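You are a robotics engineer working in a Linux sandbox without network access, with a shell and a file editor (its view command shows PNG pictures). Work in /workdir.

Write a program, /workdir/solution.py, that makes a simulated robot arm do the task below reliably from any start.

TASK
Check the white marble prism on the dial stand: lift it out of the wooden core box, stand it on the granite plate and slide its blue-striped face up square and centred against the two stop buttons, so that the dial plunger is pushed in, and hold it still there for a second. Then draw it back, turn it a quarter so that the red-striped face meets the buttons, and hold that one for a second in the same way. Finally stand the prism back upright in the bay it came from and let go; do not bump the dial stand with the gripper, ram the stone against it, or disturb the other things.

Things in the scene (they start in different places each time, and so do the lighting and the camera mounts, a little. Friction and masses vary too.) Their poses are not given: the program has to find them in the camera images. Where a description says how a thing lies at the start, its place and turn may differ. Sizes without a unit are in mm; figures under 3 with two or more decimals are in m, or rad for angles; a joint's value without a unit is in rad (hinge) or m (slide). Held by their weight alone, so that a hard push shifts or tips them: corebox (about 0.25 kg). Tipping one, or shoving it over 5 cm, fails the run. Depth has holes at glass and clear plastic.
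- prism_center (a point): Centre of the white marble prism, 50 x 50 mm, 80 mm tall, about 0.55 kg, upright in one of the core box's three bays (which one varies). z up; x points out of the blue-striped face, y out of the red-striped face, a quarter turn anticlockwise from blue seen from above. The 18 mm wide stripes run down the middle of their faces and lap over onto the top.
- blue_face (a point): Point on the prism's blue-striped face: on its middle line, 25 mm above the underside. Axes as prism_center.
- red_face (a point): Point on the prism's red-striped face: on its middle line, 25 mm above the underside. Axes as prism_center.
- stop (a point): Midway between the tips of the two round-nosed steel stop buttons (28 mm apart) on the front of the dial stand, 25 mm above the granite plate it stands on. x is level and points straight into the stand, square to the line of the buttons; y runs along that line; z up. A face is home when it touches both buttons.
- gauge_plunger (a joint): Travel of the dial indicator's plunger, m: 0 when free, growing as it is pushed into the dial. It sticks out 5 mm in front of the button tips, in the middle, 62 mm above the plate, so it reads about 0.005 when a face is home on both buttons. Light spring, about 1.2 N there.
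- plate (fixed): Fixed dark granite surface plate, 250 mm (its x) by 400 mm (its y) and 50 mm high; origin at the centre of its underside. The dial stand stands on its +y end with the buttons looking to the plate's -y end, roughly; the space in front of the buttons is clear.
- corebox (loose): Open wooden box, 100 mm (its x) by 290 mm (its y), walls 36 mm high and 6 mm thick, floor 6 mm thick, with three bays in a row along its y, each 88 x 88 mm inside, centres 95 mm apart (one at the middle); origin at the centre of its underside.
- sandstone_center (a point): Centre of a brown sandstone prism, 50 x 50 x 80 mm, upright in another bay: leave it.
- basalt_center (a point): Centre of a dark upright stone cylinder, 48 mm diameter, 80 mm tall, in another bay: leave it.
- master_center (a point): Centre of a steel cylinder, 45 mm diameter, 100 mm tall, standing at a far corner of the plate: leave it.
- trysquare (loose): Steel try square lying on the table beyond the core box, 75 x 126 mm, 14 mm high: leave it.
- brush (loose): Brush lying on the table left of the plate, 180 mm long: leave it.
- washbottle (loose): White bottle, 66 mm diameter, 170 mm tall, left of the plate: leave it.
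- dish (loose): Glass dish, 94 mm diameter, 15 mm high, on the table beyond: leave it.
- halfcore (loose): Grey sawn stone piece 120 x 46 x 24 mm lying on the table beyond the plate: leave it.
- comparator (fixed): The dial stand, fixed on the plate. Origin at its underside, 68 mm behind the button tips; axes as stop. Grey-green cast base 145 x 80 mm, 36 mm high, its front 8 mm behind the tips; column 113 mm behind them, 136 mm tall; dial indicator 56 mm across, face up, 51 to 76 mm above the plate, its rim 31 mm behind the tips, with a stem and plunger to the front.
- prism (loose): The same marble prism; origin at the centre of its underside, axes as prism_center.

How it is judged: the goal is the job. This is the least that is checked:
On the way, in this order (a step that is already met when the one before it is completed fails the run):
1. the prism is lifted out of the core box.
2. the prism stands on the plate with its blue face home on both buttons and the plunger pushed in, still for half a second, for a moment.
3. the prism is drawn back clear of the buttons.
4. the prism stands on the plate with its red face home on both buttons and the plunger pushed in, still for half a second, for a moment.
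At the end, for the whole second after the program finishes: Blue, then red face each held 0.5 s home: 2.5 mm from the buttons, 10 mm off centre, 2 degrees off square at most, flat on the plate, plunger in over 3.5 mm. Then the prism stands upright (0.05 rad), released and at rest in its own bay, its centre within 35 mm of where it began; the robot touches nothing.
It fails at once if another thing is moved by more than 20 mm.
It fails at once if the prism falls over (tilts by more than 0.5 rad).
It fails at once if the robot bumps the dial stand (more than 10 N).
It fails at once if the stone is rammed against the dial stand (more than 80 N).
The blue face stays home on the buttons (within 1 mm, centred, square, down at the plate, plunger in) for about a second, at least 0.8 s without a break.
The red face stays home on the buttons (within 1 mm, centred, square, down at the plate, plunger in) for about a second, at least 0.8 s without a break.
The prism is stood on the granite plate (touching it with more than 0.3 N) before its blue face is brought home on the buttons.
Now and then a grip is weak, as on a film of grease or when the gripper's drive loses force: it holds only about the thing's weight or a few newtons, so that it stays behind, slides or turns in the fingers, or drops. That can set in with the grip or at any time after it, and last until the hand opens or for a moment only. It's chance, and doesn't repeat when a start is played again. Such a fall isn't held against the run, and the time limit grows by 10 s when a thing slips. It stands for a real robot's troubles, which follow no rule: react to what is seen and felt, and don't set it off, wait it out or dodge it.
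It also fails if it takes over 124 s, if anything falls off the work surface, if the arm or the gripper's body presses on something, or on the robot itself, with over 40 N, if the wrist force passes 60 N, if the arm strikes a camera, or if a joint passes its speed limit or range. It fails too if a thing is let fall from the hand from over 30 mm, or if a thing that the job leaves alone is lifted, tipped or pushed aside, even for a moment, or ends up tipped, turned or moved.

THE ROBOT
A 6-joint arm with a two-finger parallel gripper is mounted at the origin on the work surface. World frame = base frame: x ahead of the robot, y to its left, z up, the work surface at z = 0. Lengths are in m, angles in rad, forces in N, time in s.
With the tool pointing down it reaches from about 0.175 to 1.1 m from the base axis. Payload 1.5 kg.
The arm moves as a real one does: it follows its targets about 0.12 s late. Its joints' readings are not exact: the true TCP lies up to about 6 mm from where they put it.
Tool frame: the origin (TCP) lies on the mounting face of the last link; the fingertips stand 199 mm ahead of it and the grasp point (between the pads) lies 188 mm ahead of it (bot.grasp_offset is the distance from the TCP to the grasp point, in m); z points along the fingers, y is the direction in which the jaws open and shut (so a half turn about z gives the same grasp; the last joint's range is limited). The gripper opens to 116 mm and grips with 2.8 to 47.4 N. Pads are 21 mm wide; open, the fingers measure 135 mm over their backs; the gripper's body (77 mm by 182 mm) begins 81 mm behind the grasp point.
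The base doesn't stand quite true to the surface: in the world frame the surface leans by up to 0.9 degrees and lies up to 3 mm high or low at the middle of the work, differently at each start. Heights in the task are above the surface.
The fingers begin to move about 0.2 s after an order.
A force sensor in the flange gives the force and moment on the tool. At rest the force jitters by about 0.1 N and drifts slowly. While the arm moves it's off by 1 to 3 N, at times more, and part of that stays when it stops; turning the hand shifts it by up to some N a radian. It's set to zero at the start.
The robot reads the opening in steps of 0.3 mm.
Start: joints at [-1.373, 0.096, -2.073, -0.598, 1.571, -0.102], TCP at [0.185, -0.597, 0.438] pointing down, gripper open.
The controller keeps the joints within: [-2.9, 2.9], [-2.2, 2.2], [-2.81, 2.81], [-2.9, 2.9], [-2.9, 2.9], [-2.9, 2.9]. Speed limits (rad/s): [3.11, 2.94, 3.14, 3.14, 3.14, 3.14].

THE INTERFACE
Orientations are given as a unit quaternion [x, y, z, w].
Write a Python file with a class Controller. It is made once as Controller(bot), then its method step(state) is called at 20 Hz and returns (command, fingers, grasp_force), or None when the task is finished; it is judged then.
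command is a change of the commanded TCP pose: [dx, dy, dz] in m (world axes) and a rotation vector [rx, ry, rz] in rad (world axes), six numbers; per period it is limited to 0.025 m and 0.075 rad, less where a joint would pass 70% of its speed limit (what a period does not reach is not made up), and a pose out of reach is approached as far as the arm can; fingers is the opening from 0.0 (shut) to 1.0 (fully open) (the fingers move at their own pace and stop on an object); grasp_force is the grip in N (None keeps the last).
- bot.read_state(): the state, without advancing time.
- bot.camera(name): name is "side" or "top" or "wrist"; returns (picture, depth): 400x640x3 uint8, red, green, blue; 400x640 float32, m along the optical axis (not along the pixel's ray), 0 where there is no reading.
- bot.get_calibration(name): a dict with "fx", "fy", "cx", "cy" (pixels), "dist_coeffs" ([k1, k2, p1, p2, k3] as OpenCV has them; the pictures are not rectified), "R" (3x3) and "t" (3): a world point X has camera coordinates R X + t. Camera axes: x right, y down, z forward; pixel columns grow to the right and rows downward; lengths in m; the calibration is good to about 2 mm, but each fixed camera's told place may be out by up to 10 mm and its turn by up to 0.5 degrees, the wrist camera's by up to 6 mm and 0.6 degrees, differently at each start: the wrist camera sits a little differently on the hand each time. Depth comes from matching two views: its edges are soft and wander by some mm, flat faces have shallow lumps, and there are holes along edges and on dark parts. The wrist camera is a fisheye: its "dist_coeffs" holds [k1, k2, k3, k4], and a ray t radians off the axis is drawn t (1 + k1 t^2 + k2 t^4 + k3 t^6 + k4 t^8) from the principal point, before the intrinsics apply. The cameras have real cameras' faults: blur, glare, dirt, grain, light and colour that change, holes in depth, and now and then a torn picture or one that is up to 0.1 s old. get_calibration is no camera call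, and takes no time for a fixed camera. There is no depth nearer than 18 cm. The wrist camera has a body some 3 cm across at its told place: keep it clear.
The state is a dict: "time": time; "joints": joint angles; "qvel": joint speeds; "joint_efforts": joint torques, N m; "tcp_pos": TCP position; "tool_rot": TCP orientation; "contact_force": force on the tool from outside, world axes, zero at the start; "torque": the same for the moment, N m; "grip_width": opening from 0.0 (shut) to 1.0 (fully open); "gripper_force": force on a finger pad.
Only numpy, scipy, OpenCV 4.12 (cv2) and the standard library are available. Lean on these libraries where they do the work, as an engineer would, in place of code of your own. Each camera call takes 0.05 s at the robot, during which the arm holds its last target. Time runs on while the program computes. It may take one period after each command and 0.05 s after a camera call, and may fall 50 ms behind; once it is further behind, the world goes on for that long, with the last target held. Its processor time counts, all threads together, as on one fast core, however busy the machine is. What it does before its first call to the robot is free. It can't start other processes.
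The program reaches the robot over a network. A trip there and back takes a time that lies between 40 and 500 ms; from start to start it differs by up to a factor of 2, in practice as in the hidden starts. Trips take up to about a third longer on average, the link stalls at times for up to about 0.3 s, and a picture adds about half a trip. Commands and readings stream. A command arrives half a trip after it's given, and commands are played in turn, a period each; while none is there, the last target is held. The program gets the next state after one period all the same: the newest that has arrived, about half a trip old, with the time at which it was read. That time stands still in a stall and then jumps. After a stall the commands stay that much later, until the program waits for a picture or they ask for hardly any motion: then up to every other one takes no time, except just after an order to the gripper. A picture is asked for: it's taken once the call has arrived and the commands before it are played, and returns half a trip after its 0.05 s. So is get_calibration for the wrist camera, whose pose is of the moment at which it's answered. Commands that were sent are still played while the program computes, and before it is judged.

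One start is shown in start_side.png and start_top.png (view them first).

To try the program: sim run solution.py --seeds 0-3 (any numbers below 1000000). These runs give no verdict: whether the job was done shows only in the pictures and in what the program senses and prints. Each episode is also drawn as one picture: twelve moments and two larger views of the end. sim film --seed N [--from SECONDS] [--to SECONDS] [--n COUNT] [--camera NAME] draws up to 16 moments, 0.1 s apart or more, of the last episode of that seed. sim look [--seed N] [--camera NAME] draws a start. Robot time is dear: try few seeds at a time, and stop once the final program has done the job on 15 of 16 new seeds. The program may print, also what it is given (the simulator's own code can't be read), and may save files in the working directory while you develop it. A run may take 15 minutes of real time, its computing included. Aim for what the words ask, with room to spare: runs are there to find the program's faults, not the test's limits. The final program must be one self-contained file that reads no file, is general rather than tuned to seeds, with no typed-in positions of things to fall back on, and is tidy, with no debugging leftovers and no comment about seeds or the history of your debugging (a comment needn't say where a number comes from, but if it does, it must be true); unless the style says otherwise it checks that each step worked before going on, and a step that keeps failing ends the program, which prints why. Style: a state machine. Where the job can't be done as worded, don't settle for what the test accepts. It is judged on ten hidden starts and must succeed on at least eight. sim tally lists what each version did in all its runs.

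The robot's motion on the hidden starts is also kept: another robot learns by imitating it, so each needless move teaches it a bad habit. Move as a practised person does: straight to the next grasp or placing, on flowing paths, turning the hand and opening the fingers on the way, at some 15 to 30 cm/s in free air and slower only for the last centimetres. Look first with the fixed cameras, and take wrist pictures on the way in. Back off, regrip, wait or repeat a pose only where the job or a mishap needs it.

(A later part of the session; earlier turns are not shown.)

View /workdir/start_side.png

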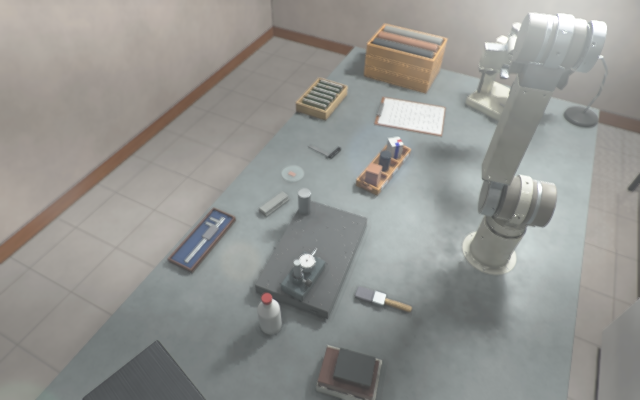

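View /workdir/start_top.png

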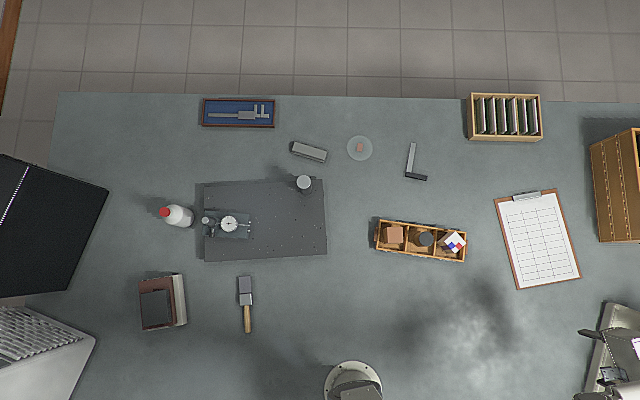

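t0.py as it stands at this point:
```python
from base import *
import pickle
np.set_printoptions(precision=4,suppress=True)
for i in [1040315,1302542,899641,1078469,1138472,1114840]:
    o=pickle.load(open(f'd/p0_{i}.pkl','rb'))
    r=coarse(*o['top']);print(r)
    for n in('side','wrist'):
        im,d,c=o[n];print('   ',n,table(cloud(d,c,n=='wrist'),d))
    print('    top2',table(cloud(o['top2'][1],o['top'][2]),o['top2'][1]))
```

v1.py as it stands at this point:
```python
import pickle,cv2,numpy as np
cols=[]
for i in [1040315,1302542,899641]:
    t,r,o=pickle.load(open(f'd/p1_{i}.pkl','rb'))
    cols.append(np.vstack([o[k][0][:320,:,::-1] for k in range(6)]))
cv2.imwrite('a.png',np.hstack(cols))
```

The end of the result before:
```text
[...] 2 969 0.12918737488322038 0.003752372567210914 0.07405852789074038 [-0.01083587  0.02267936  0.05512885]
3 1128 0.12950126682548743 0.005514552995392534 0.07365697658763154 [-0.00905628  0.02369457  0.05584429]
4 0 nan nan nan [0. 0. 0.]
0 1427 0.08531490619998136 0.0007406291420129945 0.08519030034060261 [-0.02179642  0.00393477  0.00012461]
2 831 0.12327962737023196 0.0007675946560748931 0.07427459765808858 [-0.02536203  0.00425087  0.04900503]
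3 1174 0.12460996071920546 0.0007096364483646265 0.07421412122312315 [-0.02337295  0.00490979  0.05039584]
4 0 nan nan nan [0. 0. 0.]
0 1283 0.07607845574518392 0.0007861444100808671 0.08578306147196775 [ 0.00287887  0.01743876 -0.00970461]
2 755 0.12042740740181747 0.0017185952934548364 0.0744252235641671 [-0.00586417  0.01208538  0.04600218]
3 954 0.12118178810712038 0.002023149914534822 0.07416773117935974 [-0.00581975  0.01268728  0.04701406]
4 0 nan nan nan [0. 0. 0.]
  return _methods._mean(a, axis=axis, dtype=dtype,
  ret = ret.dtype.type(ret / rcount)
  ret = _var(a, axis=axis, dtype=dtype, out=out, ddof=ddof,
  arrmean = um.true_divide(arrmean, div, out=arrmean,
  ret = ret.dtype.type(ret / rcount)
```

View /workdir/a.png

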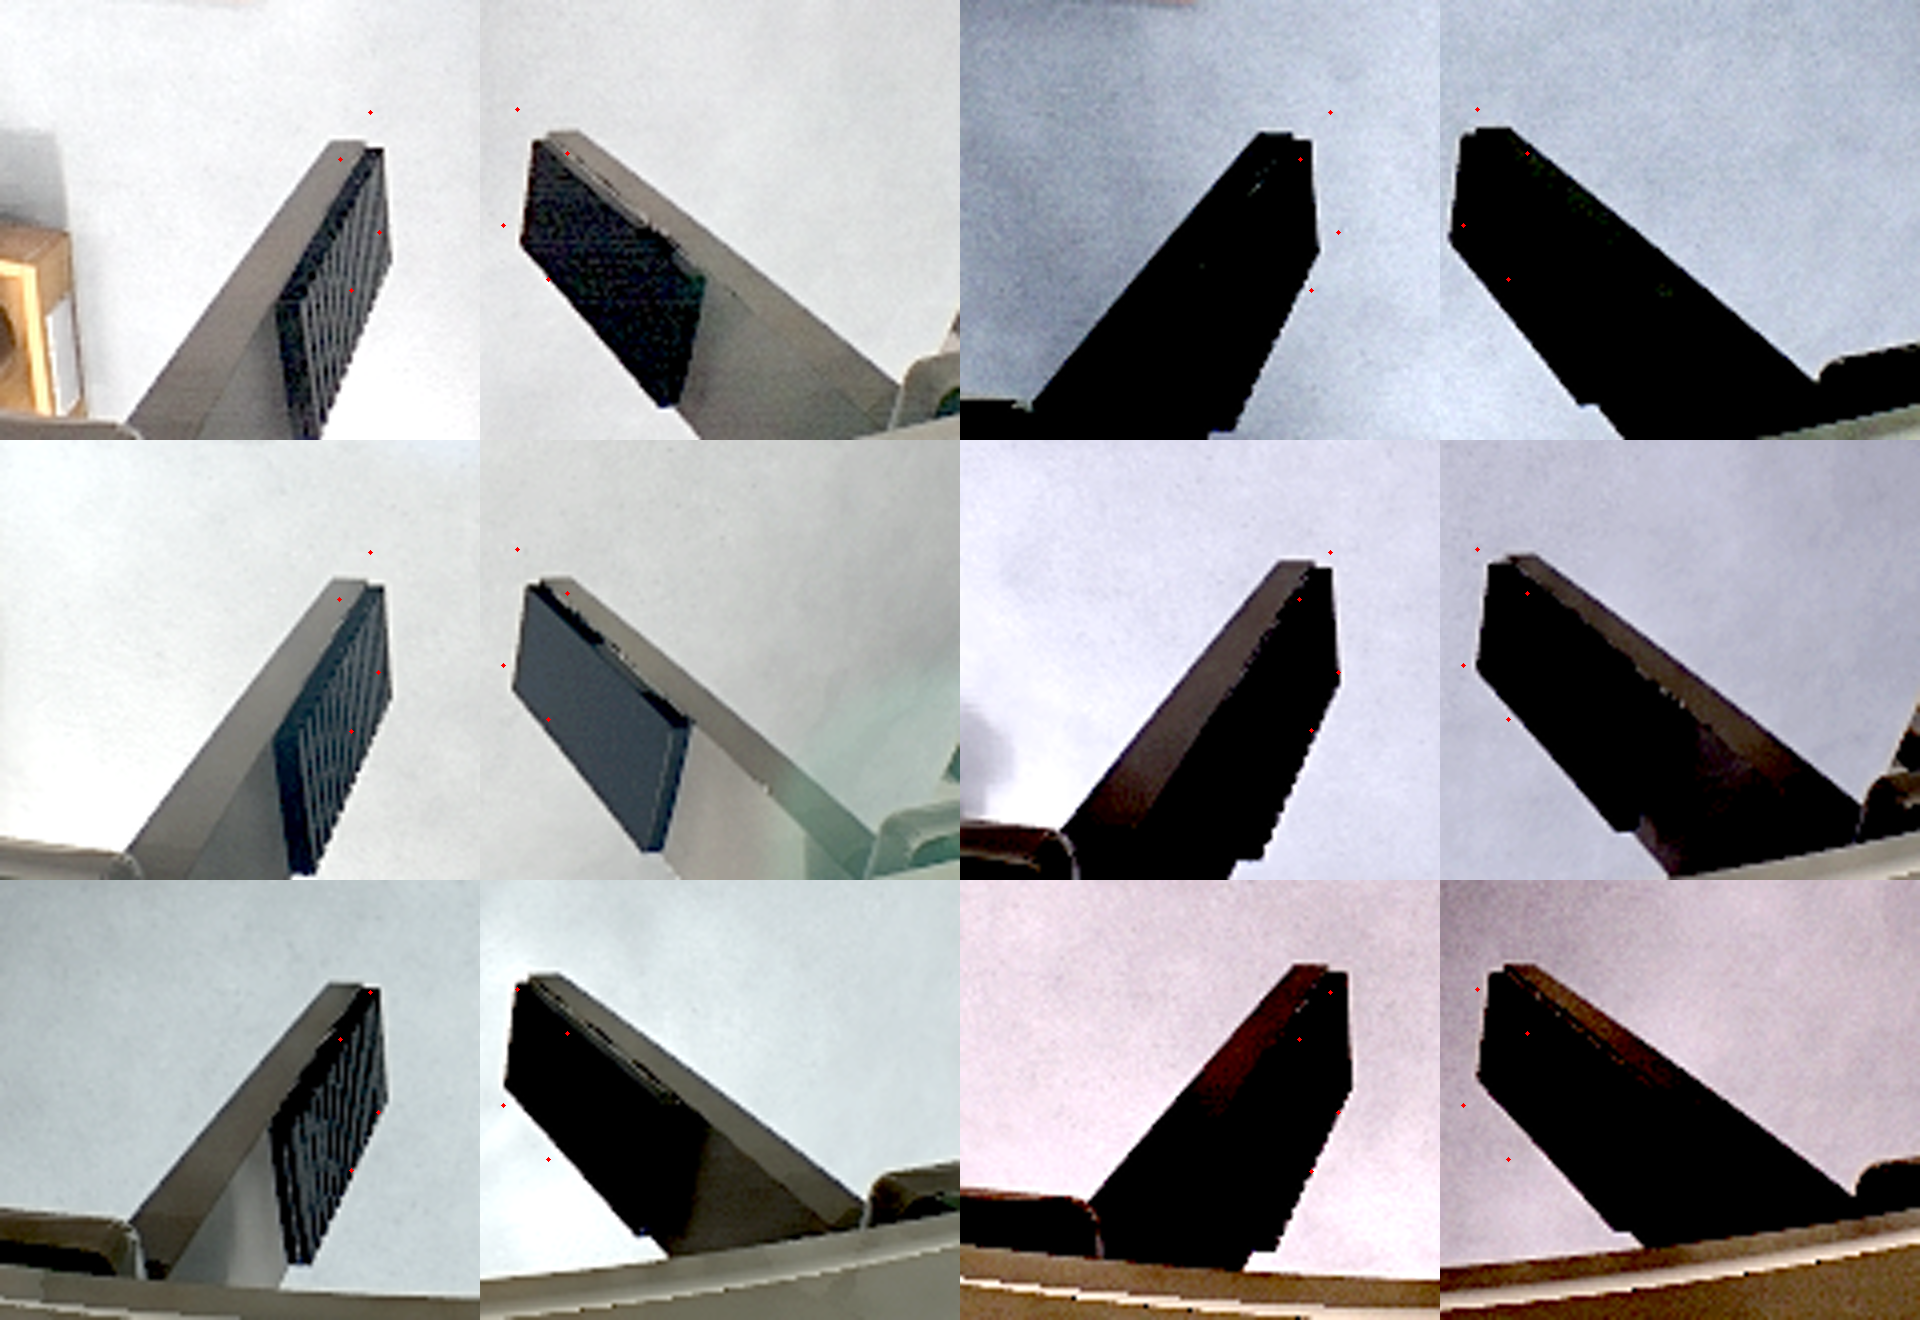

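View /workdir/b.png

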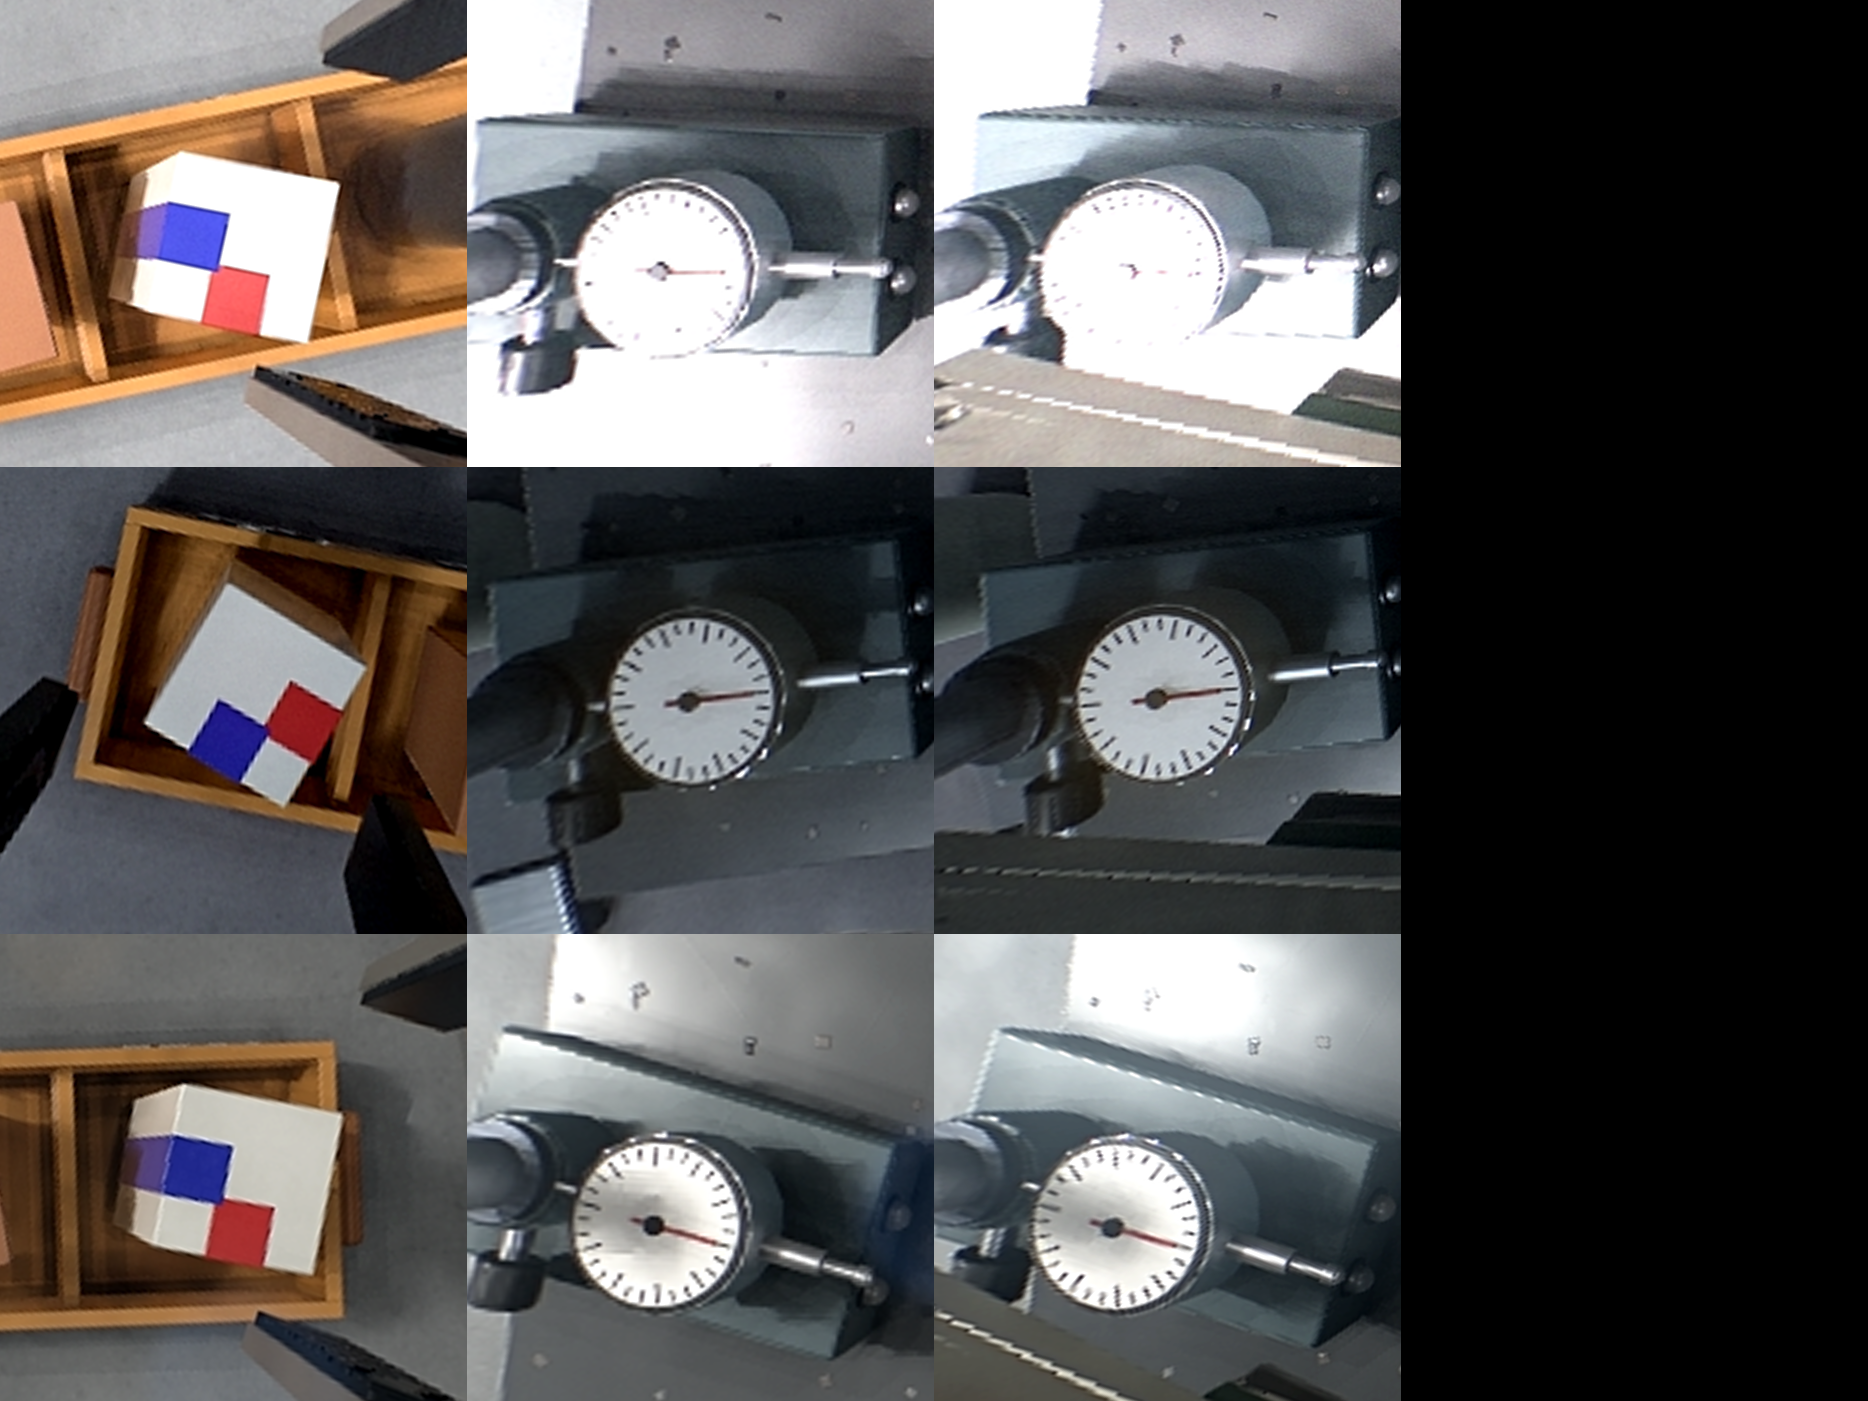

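```bash
cd /workdir; cat > vis.py <<'E'
import cv2
import numpy as np
from scipy import ndimage, optimize
from scipy.spatial.transform import Rotation

# Things (m).
STONE_HALF, STONE_HEIGHT, STRIPE_HALF = 0.025, 0.080, 0.009
BOX_FLOOR, BOX_WALL, PLATE_HEIGHT = 0.006, 0.036, 0.050
BASE_HEIGHT = 0.036
DIAL_BEHIND, DIAL_HEIGHT, DIAL_RADIUS = 0.059, 0.0742, 0.0253  # the dial's white face
BUTTON_HALF, BUTTON_HEIGHT = 0.014, 0.025

# Hand (m).
FULL_OPENING = 0.116
UP = np.array([0.0, 0.0, 1.0])


# ---------------------------------------------------------------- geometry

def frame(pos=(0, 0, 0), rotvec=(0, 0, 0)):
    """A rigid transform as a 4x4 matrix."""
    pose = np.eye(4)
    pose[:3, :3] = cv2.Rodrigues(np.asarray(rotvec, float))[0]
    pose[:3, 3] = pos
    return pose


def turned(yaw, pos=(0, 0, 0)):
    return frame(pos, yaw * UP)


def apply(pose, points):
    return np.asarray(points) @ pose[:3, :3].T + pose[:3, 3]


def yaw_of(pose):
    return np.arctan2(pose[1, 0], pose[0, 0])


def lean_of(pose):
    """Angle between a frame's z axis and the vertical line."""
    return np.arccos(min(1.0, abs(pose[2, 2])))


def wrap(angle):
    return (angle + np.pi) % (2 * np.pi) - np.pi


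def grid(xs, ys, z=0.0):
    """A level sheet of points; rows run along x, columns along y."""
    x, y = np.meshgrid(xs, ys, indexing="ij")
    return np.dstack([x, y, np.full_like(x, z)])


def fit_plane(points, at):
    """Frame on the nearly level plane through most of the points, its origin over `at`."""
    design = np.c_[points[:, :2] - at[:2], np.ones(len(points))]
    fit = np.array([0.0, 0.0, np.median(points[:, 2])])
    for band in (0.015, 0.008, 0.004, 0.003):
        near = abs(design @ fit - points[:, 2]) < band
        fit = np.linalg.lstsq(design[near], points[near, 2], rcond=None)[0]
    return frame([at[0], at[1], fit[2]], [fit[1], -fit[0], 0])


# ---------------------------------------------------------------- vision

class View:
    """One picture with its depth, lens and camera pose."""

    def __init__(self, picture, depth, lens, pose, fisheye):
        self.rgb = picture.astype(np.float32)
        self.depth, self.pose, self.fisheye = depth, pose, fisheye
        self.matrix = np.array([[lens["fx"], 0, lens["cx"]], [0, lens["fy"], lens["cy"]], [0, 0, 1]])
        self.dist = np.asarray(lens["dist_coeffs"], float)

    def project(self, points):
        local = apply(np.linalg.inv(self.pose), points.reshape(-1, 3))
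        if self.fisheye:
            pixels = cv2.fisheye.distortPoints((local[:, :2] / local[:, 2:])[:, None], self.matrix, self.dist)
        else:
            pixels = cv2.projectPoints(local, np.zeros(3), np.zeros(3), self.matrix, self.dist)[0]
        return pixels.reshape(points.shape[:-1] + (2,))

    def colours(self, pixels):
        return cv2.remap(self.rgb, pixels.astype(np.float32), None, cv2.INTER_LINEAR,
                         borderMode=cv2.BORDER_REPLICATE)

    def cloud(self, stride=1):
        """World points of the pixels, NaN where there is no depth."""
        rows, cols = np.mgrid[:self.depth.shape[0]:stride, :self.depth.shape[1]:stride]
        pixels = np.dstack([cols, rows]).reshape(-1, 1, 2).astype(np.float32)
        undistort = cv2.fisheye.undistortPoints if self.fisheye else cv2.undistortPoints
        rays = undistort(pixels, self.matrix, self.dist).reshape(rows.shape + (2,))
        depth = np.where(self.depth > 0, self.depth, np.nan)[::stride, ::stride, None]
        return apply(self.pose, np.dstack([rays * depth, depth]))


def camera_pose(calibration):
    pose = np.eye(4)
    pose[:3, :3], pose[:3, 3] = calibration["R"], calibration["t"]
    return np.linalg.inv(pose)


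def edge(start, end, bright, count):
    """Samples of a straight edge as rows of (point, direction, side on which it is brighter)."""
    start, end = np.array(start), np.array(end)
    along = (end - start) / np.linalg.norm(end - start)
    return [(start + share * (end - start), along, bright) for share in np.linspace(0.15, 0.85, count)]


def fit_edges(view, model, pose, spread, reaches):
    """Move `pose` until the model's edges lie on the picture's.

    `spread` is how far the pose may be off, in its own axes (3 shifts, 3 turns); `reaches` are
    the search widths of the rounds, in pixels. Returns the pose and the share of edges that fit.
    """
    points, along, bright = np.array(model).transpose(1, 0, 2)
    spread, change = np.array(spread), np.zeros(6)

    def moved(change):
        return pose @ frame(*np.split(change * spread, 2))

    for reach in reaches:
        here, ahead, beside = view.project(
            apply(moved(change), [points, points + 1e-3 * along, points + 1e-3 * bright]))
        normal = (ahead - here)[:, ::-1] * [1, -1]
        normal *= (np.sign(np.sum(normal * (beside - here), 1)) / np.linalg.norm(normal, axis=1))[:, None]
        offsets = np.arange(-reach - 2, reach + 2.01, 0.1)
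        profile = view.colours(here[:, None] + offsets[:, None] * normal[:, None])[..., 1]
        slope = 10 * ndimage.gaussian_filter1d(profile, 7, axis=1, order=1) * (abs(offsets) <= reach)
        found = here + offsets[slope.argmax(1), None] * normal
        strength = slope.max(1)
        weight = np.clip(2 * strength / max(np.percentile(strength, 70), 2.0), 0, 1) ** 2

        def misses(change):
            return np.sum((view.project(apply(moved(change), points)) - found) * normal, 1)

        trust = weight
        for _ in range(4):
            change = optimize.leastsq(lambda c: np.r_[trust * misses(c) / 0.5, c], change,
                                      epsfcn=1e-6, ftol=1e-3, xtol=1e-3, diag=np.ones(6))[0]
            trust = weight / (1 + (misses(change) / (0.3 * reach)) ** 2)
    return moved(change), np.mean((abs(misses(change)) < 1.0) & (weight > 0.1))


def finger_edges(g=None):
    """Outline of the open fingers as the wrist camera sees it, from the grasp point, in tool axes."""
    w,z,fx,fy,bx,by=g if g is not None else (.0105,.0112,.0115,.066,.0115,.0675)
    model = []
    for side in (-1, 1):
        pad, inward, outward = side * FULL_OPENING / 2, (0, -side, 0), (0, side, 0)
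        model += edge((-w, pad, z), (w, pad, z), inward, 10)
        model += edge((-w, pad, z), (-w, pad, -0.030), inward, 10)
        model += edge((fx, side * 0.0615, z), (fx, side * fy, z), (1, 0, 0), 6)
        model += edge((fx, side * fy, z), (bx, side * by, -0.060), outward, 16)
    return model


def stone_edges():
    """Outline of the prism's top and of the stripes' ends on it, from the middle of the top."""
    h, s = STONE_HALF, STRIPE_HALF
    half = (edge((-h, -h, 0), (-h, h, 0), (1, 0, 0), 14) + edge((h, -h, 0), (h, -s, 0), (-1, 0, 0), 5)
            + edge((h, s, 0), (h, h, 0), (-1, 0, 0), 5) + edge((s, -s, 0), (s, s, 0), (-1, 0, 0), 7)
            + edge((s, s, 0), (h, s, 0), (0, 1, 0), 7) + edge((s, -s, 0), (h, -s, 0), (0, -1, 0), 7))
    return np.concatenate([half, np.array(half)[..., [1, 0, 2]]])


def dial_edges():
    """Rim of the dial's white face, from its middle."""
    angles = np.linspace(0, 2 * np.pi, 77, endpoint=False)
    radial = np.c_[np.cos(angles), np.sin(angles), np.zeros_like(angles)]
    return np.stack([DIAL_RADIUS * radial, np.cross(UP, radial), -radial], axis=1)


def match_stone_top(view, plane, reach, yaws, cell=0.002):
    """Best match of the prism's striped top in the xy plane of `plane`: (score, pose of the top)."""
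    ticks = np.arange(-round((reach + 0.036) / cell), round((reach + 0.036) / cell) + 1) * cell
    sheet = view.colours(view.project(apply(plane, grid(ticks, ticks))))
    red, green, blue = (sheet + 6).transpose(2, 0, 1)
    peak = np.maximum(np.maximum(red, green), blue)
    marks = np.dstack([np.clip(2 * (blue - np.maximum(red, green)) / peak, 0, 1),
                       np.clip(2 * (red - green - 2 * abs(green - blue)) / peak, 0, 1),
                       0.5 * np.clip(sheet.min(2) / (np.percentile(sheet.min(2), 97) + 1), 0, 1)])
    size = round(0.036 / cell)
    inner = np.arange(-size, size + 1) * cell
    best = (-1.0, plane)
    for yaw in yaws:
        x, y, _ = apply(turned(-yaw), grid(inner, inner)).transpose(2, 0, 1)
        top = np.maximum(abs(x), abs(y)) < STONE_HALF
        blue, red = (top & (a > STRIPE_HALF) & (abs(b) < STRIPE_HALF) for a, b in ((x, y), (y, x)))
        template = np.dstack([blue, red, 0.5 * (top & ~blue & ~red)]).astype(np.float32)
        scores = cv2.matchTemplate(marks.astype(np.float32), template, cv2.TM_CCOEFF_NORMED)
        _, score, _, (col, row) = cv2.minMaxLoc(scores)
        if score > best[0]:
            best = (score, plane @ turned(yaw, (ticks[row + size], ticks[col + size], 0)))
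    return best


def stand_yaw(view, stop):
    """Turn about `stop`'s dial that lines the frame up with the straight edges of the stand."""
    cell = 0.0007
    sheet = grid(np.arange(-0.002, 0.115, cell), np.arange(-0.05, 0.05, cell), BASE_HEIGHT)
    shade = np.log(view.colours(view.project(apply(stop, sheet))).mean(2) + 8)
    slopes = [ndimage.gaussian_filter(shade, 1.2, order=order) for order in ((1, 0), (0, 1))]
    limit = np.percentile(np.hypot(*slopes), 70)
    slopes = [np.tanh(slope / limit).astype(np.float32) for slope in slopes]
    size = shade.shape[::-1]
    turns, scores = np.arange(-9, 9.01, 0.15), []
    for turn in turns:
        warp = cv2.getRotationMatrix2D((size[0] / 2, size[1] / 2), -turn, 1)
        warp[:, 2] += 0.25
        scores.append(sum(np.sum(cv2.warpAffine(slope, warp, size).sum(axis) ** 4)
                          for slope, axis in zip(slopes, (1, 0))))
    return np.radians(turns[np.argmax(ndimage.gaussian_filter1d(scores, 2))])
E
cat > t1.py <<'E'
from vis import *
import pickle,time
np.set_printoptions(precision=4,suppress=True,linewidth=160)
def hand(st): return frame(st['tcp_pos'],Rotation.from_quat(st['tool_rot']).as_rotvec())@frame((0,0,.1878))
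def v6(T): return np.r_[T[:3,3]*1e3,np.degrees(Rotation.from_matrix(T[:3,:3]).as_rotvec())].round(2)
ids=[1040315,1302542,899641,1078469,1138472,1114840]
V=[]
for i in ids:
    o=pickle.load(open(f'd/p0_{i}.pkl','rb'));im,d,c=o['wrist']
    V.append((View(im,d,c,np.linalg.inv(hand(o['st']))@camera_pose(c),True),hand(o['st'])))
if __name__=='__main__':
  rows=[]
  for v,H in V:
    t=time.time();T,q=fit_edges(v,finger_edges(),np.eye(4),[.004]*3+[.005]*3,(14,6,3));print(v6(T),q,time.time()-t)
    a=v.rgb[205:315,160:540,::-1];a=(255*(a/np.percentile(a,98)).clip(0,1)**.6).astype(np.uint8)
    a=cv2.resize(a,None,fx=4,fy=4,interpolation=cv2.INTER_CUBIC)
    for p in v.project(apply(T,np.array(finger_edges())[:,0])):
        cv2.circle(a,(int((p[0]-160+.5)*4),int((p[1]-205+.5)*4)),2,(0,0,255),-1)
    rows.append(np.hstack([a[:,:480],a[:,-480:]]))
  cv2.imwrite('a.png',np.vstack([np.hstack(rows[i:i+2]) for i in (0,2,4)]))
E
python3 t1.py
```

View /workdir/a.png

```text
[-4.    2.43 -3.27  0.24 -0.36 -0.24] 0.8809523809523809 0.012304306030273438
[-3.22 -3.23 -2.51  0.02 -0.39 -0.1 ] 0.8809523809523809 0.012671232223510742
[-5.24  1.76 -0.91 -0.42 -0.3   0.22] 0.8809523809523809 0.011244058609008789
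[-0.58  0.89 -4.13  0.05 -0.38 -0.11] 0.8809523809523809 0.011386394500732422
[ 0.59  0.84  2.78 -0.01 -0.32 -0.34] 0.8809523809523809 0.01143026351928711
[ 3.42  2.3   0.93 -0.22 -0.25  0.21] 0.8809523809523809 0.011136770248413086
```

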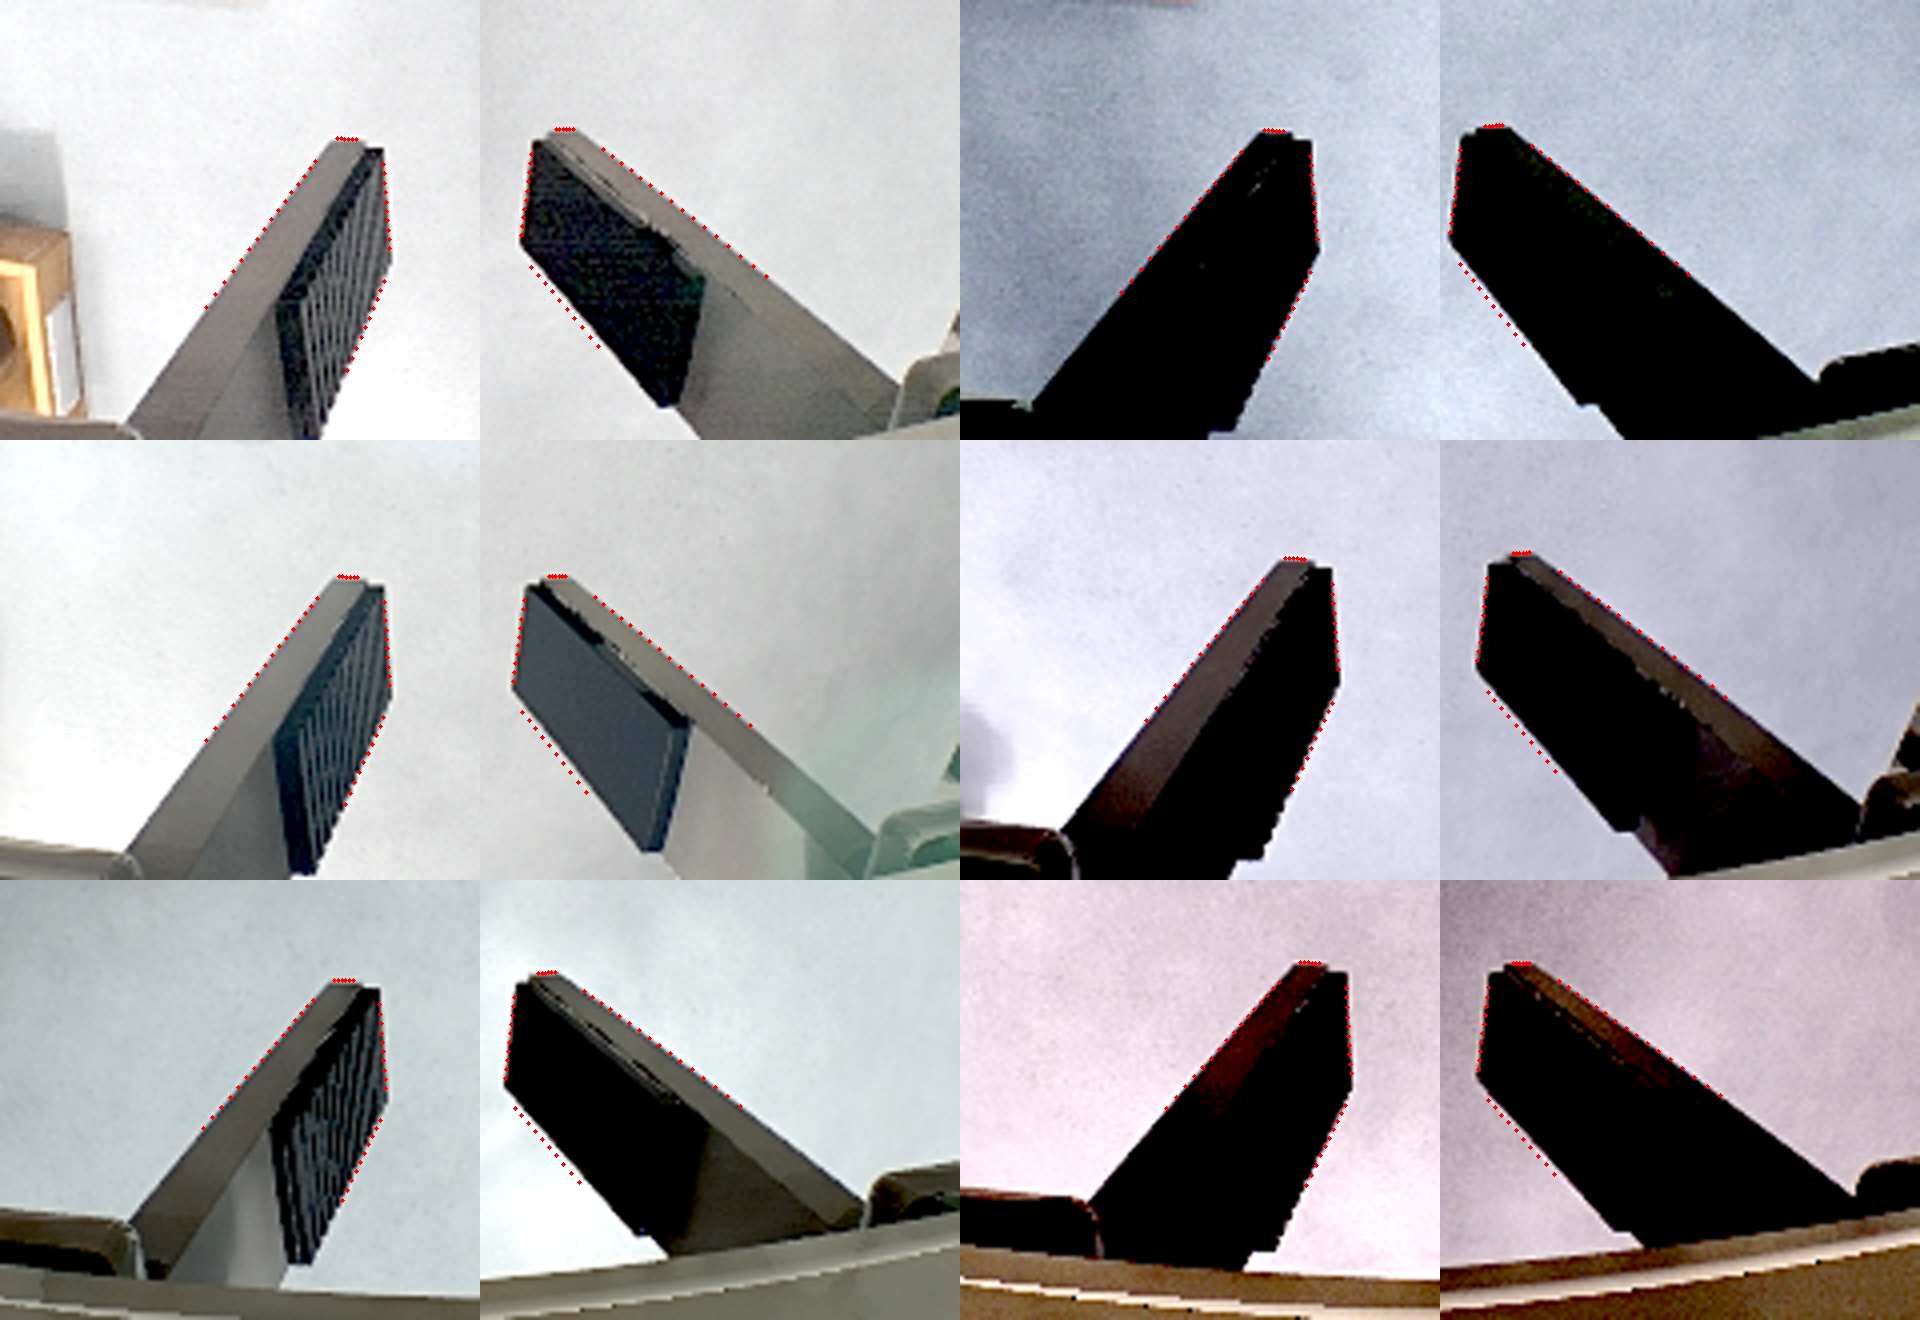

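```bash
cd /workdir; sed -i 's/    return moved(change), np.mean((abs/    fit_edges.m=misses(change)\n&/' vis.py; cat > t2.py <<'E'
from t1 import *
def res(p,show=False):
    g=(p[0],.0112,.0105,p[1],p[3],p[2]);r=[]
    for v,H in V:
        T,q=fit_edges(v,finger_edges(g),np.eye(4),[.004]*3+[.005]*3,(14,6,3));r.append(fit_edges.m)
        if show: print(v6(T),q,fit_edges.m.std())
    if show: print(np.mean(r,0).round(1))
    return np.mean(np.minimum(np.square(r),1))
r=optimize.minimize(lambda p:res(np.r_[p,10.5]*1e-3),[9.4,66,67.5],method='Nelder-Mead',options=dict(maxfev=150,initial_simplex=np.array([9.4,66,67.5])+np.r_[np.zeros((1,3)),np.eye(3)*.4]));print(r.x,r.fun);res(np.r_[r.x,10.5]*1e-3,True)
g=(r.x[0]*1e-3,.0112,.0105,r.x[1]*1e-3,.0105,r.x[2]*1e-3)
for i,(v0,H0) in zip(ids[:3],V):
    T,q=fit_edges(v0,finger_edges(g),np.eye(4),[.004]*3+[.005]*3,(14,6,3));M=np.linalg.inv(T)@v0.pose
    t,r,o=pickle.load(open(f'd/p1_{i}.pkl','rb'));print('top',r['c'],np.degrees([r['c'][1],-r['c'][0]]),np.degrees(r['sy']),r['dial'],r['pc'])
    v0.pose=H0@M;P=v0.cloud(4).reshape(-1,3);print(' start',v6(fit_plane(P[abs(P[:,2])<.03],H0[:3,3])))
    for k in range(6):
        im,d,c,st=o[k][:4];v=View(im,d,c,hand(st)@M,True);P=v.cloud(4).reshape(-1,3);t0=time.time()
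        if k<2:
            pl=fit_plane(P[(abs(P[:,2])<.02)&(np.linalg.norm(P-r['pc'],axis=1)<.3)],r['pc'])
            s,T=match_stone_top(v,pl@frame((0,0,.086)),.025,r['yaw']+np.radians(np.arange(-24,25,6)))
            T2,q=fit_edges(v,stone_edges(),T,[.004,.004,.01,.05,.05,.1],(6,3,2));print(k,v6(pl),round(s,2),v6(T2)[:3],np.degrees(yaw_of(T2)),v6(np.linalg.inv(T)@T2),q,time.time()-t0)
        else:
            pl=fit_plane(P[(abs(P[:,2]-.05)<.015)&(np.linalg.norm(P-r['dial'],axis=1)<.3)],r['dial'])
            T=pl@turned(r['sy'],(0,0,DIAL_HEIGHT))
            T2,q=fit_edges(v,dial_edges(),T,[.01,.01,.0003,0,0,0],(22,12,6,3,2))
            T3,q3=fit_edges(v,dial_edges(),T2,[.01,.01,.01,0,0,0],(3,2))
            y=stand_yaw(v,T2@frame((-DIAL_BEHIND,0,-DIAL_HEIGHT)))
            print(k,v6(pl),v6(T2)[:3],round(q,2),v6(T3)[:3],np.degrees(y+r['sy']),time.time()-t0)
E
python3 t2.py
```

```text
[10.0584 66.621  68.5224] 0.01508388399366551
[-3.43  2.65 -2.88  0.4   0.12 -0.21] 1.0 0.1100211807670439
[-2.68 -3.05 -2.01  0.17 -0.   -0.07] 1.0 0.13057232200259472
[-4.69  1.97 -0.44 -0.25  0.16  0.23] 1.0 0.13011264290440186
[-0.01  1.07 -3.74  0.25  0.05 -0.06] 1.0 0.11494439497175647
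[ 1.15  0.98  3.11  0.13  0.08 -0.39] 1.0 0.0937470349636632
[ 3.98  2.53  1.41 -0.05  0.14  0.23] 1.0 0.13726623937167626
[ 0.   0.1  0.1  0.1  0.   0.   0.1  0.1  0.1  0.1 -0.2 -0.2 -0.  -0.  -0.1 -0.2 -0.2  0.1  0.1 -0.1 -0.  -0.  -0.  -0.  -0.1 -0.1 -0.  -0.1 -0.  -0.  -0.
 -0.  -0.  -0.  -0.  -0.  -0.   0.   0.  -0.1 -0.   0.   0.   0.1 -0.  -0.1  0.1  0.  -0.1 -0.1  0.1 -0.   0.   0.1  0.1  0.1  0.1  0.1  0.1  0.1  0.2  0.2
  0.  -0.  -0.  -0.  -0.1 -0.1  0.1  0.2  0.1  0.1  0.1  0.1  0.1  0.1  0.1  0.1  0.1  0.1  0.1  0.   0.1 -0. ]
top [-0.0018  0.0094  0.0013] [0.5394 0.1009] 84.60904693603516 [0.6638 0.1779 0.126 ] [ 0.4068 -0.2628  0.0817]
 start [ 184.46 -596.69   -5.9     1.25   -0.2     0.  ]
0 [ 406.76 -262.84   -3.16    0.8     0.39    0.  ] 0.85 [ 401.07 -263.73   79.82] 78.33308081062026 [-1.75 -0.14 -3.05  0.35 -1.99  0.79] 0.7333333333333333 0.026560544967651367
1 [ 406.76 -262.84   -1.95    0.71    0.29    0.  ] 0.81 [ 401.63 -263.99   81.29] 78.27361738740544 [-2.28  1.3  -2.78  1.46 -0.36 -5.29] 0.7111111111111111 0.027466297149658203
2 [663.81 177.88  50.99   0.91   0.77   0.  ] [655.74 181.49 125.28] 0.86 [655.55 182.22 124.27] 87.15904693603518 0.06004214286804199
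3 [663.81 177.88  51.81   0.95   0.65   0.  ] [656.58 179.74 126.29] 0.62 [658.61 172.02 134.6 ] 86.85904693603518 0.061322927474975586
4 [663.81 177.88  49.84   0.55   0.71   0.  ] [656.45 181.44 124.03] 0.48 [657.45 182.51 118.26] 87.60904693603518 0.05799722671508789
5 [663.81 177.88  50.64   0.53   0.61   0.  ] [658.03 181.1  124.43] 0.34 [658.09 181.26 119.64] 87.75904693603519 0.05839967727661133
top [-0.0154  0.0065  0.0089] [0.372  0.8817] 94.64708757400514 [0.5897 0.4039 0.1253] [ 0.5902 -0.1138  0.082 ]
 start [ 184.46 -596.68    2.09    0.57    0.57    0.  ]
0 [ 590.18 -113.83   -2.65    0.37    1.18    0.  ] 0.7 [ 591.91 -124.48   78.67] 149.2269115421587 [ 1.59  1.12 -4.59  0.85 -0.59  0.33] 0.8444444444444444 0.02636551856994629
1 [ 590.18 -113.83   -1.85    0.36    1.12    0.  ] 0.86 [ 591.69 -124.64   80.26] 149.05321785945654 [ 1.64  1.34 -3.82  0.56 -0.4   0.15] 0.8333333333333334 0.02567577362060547
2 [589.68 403.85  46.54   0.08   1.45   0.  ] [591.75 393.83 120.45] 0.7 [589.89 398.28 113.21] 96.14708757400516 0.060510873794555664
3 [589.68 403.85  47.96   0.12   1.32   0.  ] [592.77 393.95 121.74] 0.58 [590.6  397.7  116.21] 95.99708757400516 0.06121826171875
4 [589.68 403.85  46.11  -0.1    1.28   0.  ] [593.57 393.76 120.08] 0.43 [593.75 394.57 114.04] 96.29708757400516 0.061676979064941406
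5 [589.68 403.85  46.8   -0.12   1.23   0.  ] [594.52 393.19 120.45] 0.34 [594.5  393.21 115.61] 96.14708757400516 0.060909271240234375
top [0.0065 0.0112 0.0064] [ 0.6399 -0.3696] 71.75394439697266 [0.5195 0.2071 0.1365] [ 0.4978 -0.3737  0.0866]
 start [ 184.48 -596.68  -14.32    1.26   -0.3     0.  ]
0 [ 497.77 -373.67  -10.75    0.97    0.1     0.  ] 0.85 [ 493.12 -374.16   73.29] 79.72389780046495 [-1.15  0.7  -1.97  0.35 -2.   -4.34] 0.7888888888888889 0.029262304306030273
1 [ 497.77 -373.67   -9.33    0.91    0.03    0.  ] 0.82 [ 493.13 -374.61   74.76] 79.63252862501488 [-1.66  0.51 -1.91  0.29 -2.08 -4.43] 0.7333333333333333 0.0262753963470459
2 [519.54 207.08  46.08   0.93   0.48   0.  ] [506.25 213.44 120.21] 0.86 [505.19 216.94 113.98] 73.40394439697269 0.0627443790435791
3 [519.54 207.08  47.25   0.97   0.36   0.  ] [506.24 213.02 121.3 ] 0.78 [505.09 216.76 116.61] 73.5539443969727 0.06360101699829102
4 [519.54 207.08  45.74   0.71   0.45   0.  ] [506.87 212.06 119.81] 0.47 [507.2  212.93 114.28] 73.1039443969727 0.060477256774902344
5 [519.54 207.08  47.13   0.7    0.32   0.  ] [507.33 211.39 120.9 ] 0.4 [507.32 211.42 116.53] 73.25394439697268 0.0638728141784668
```

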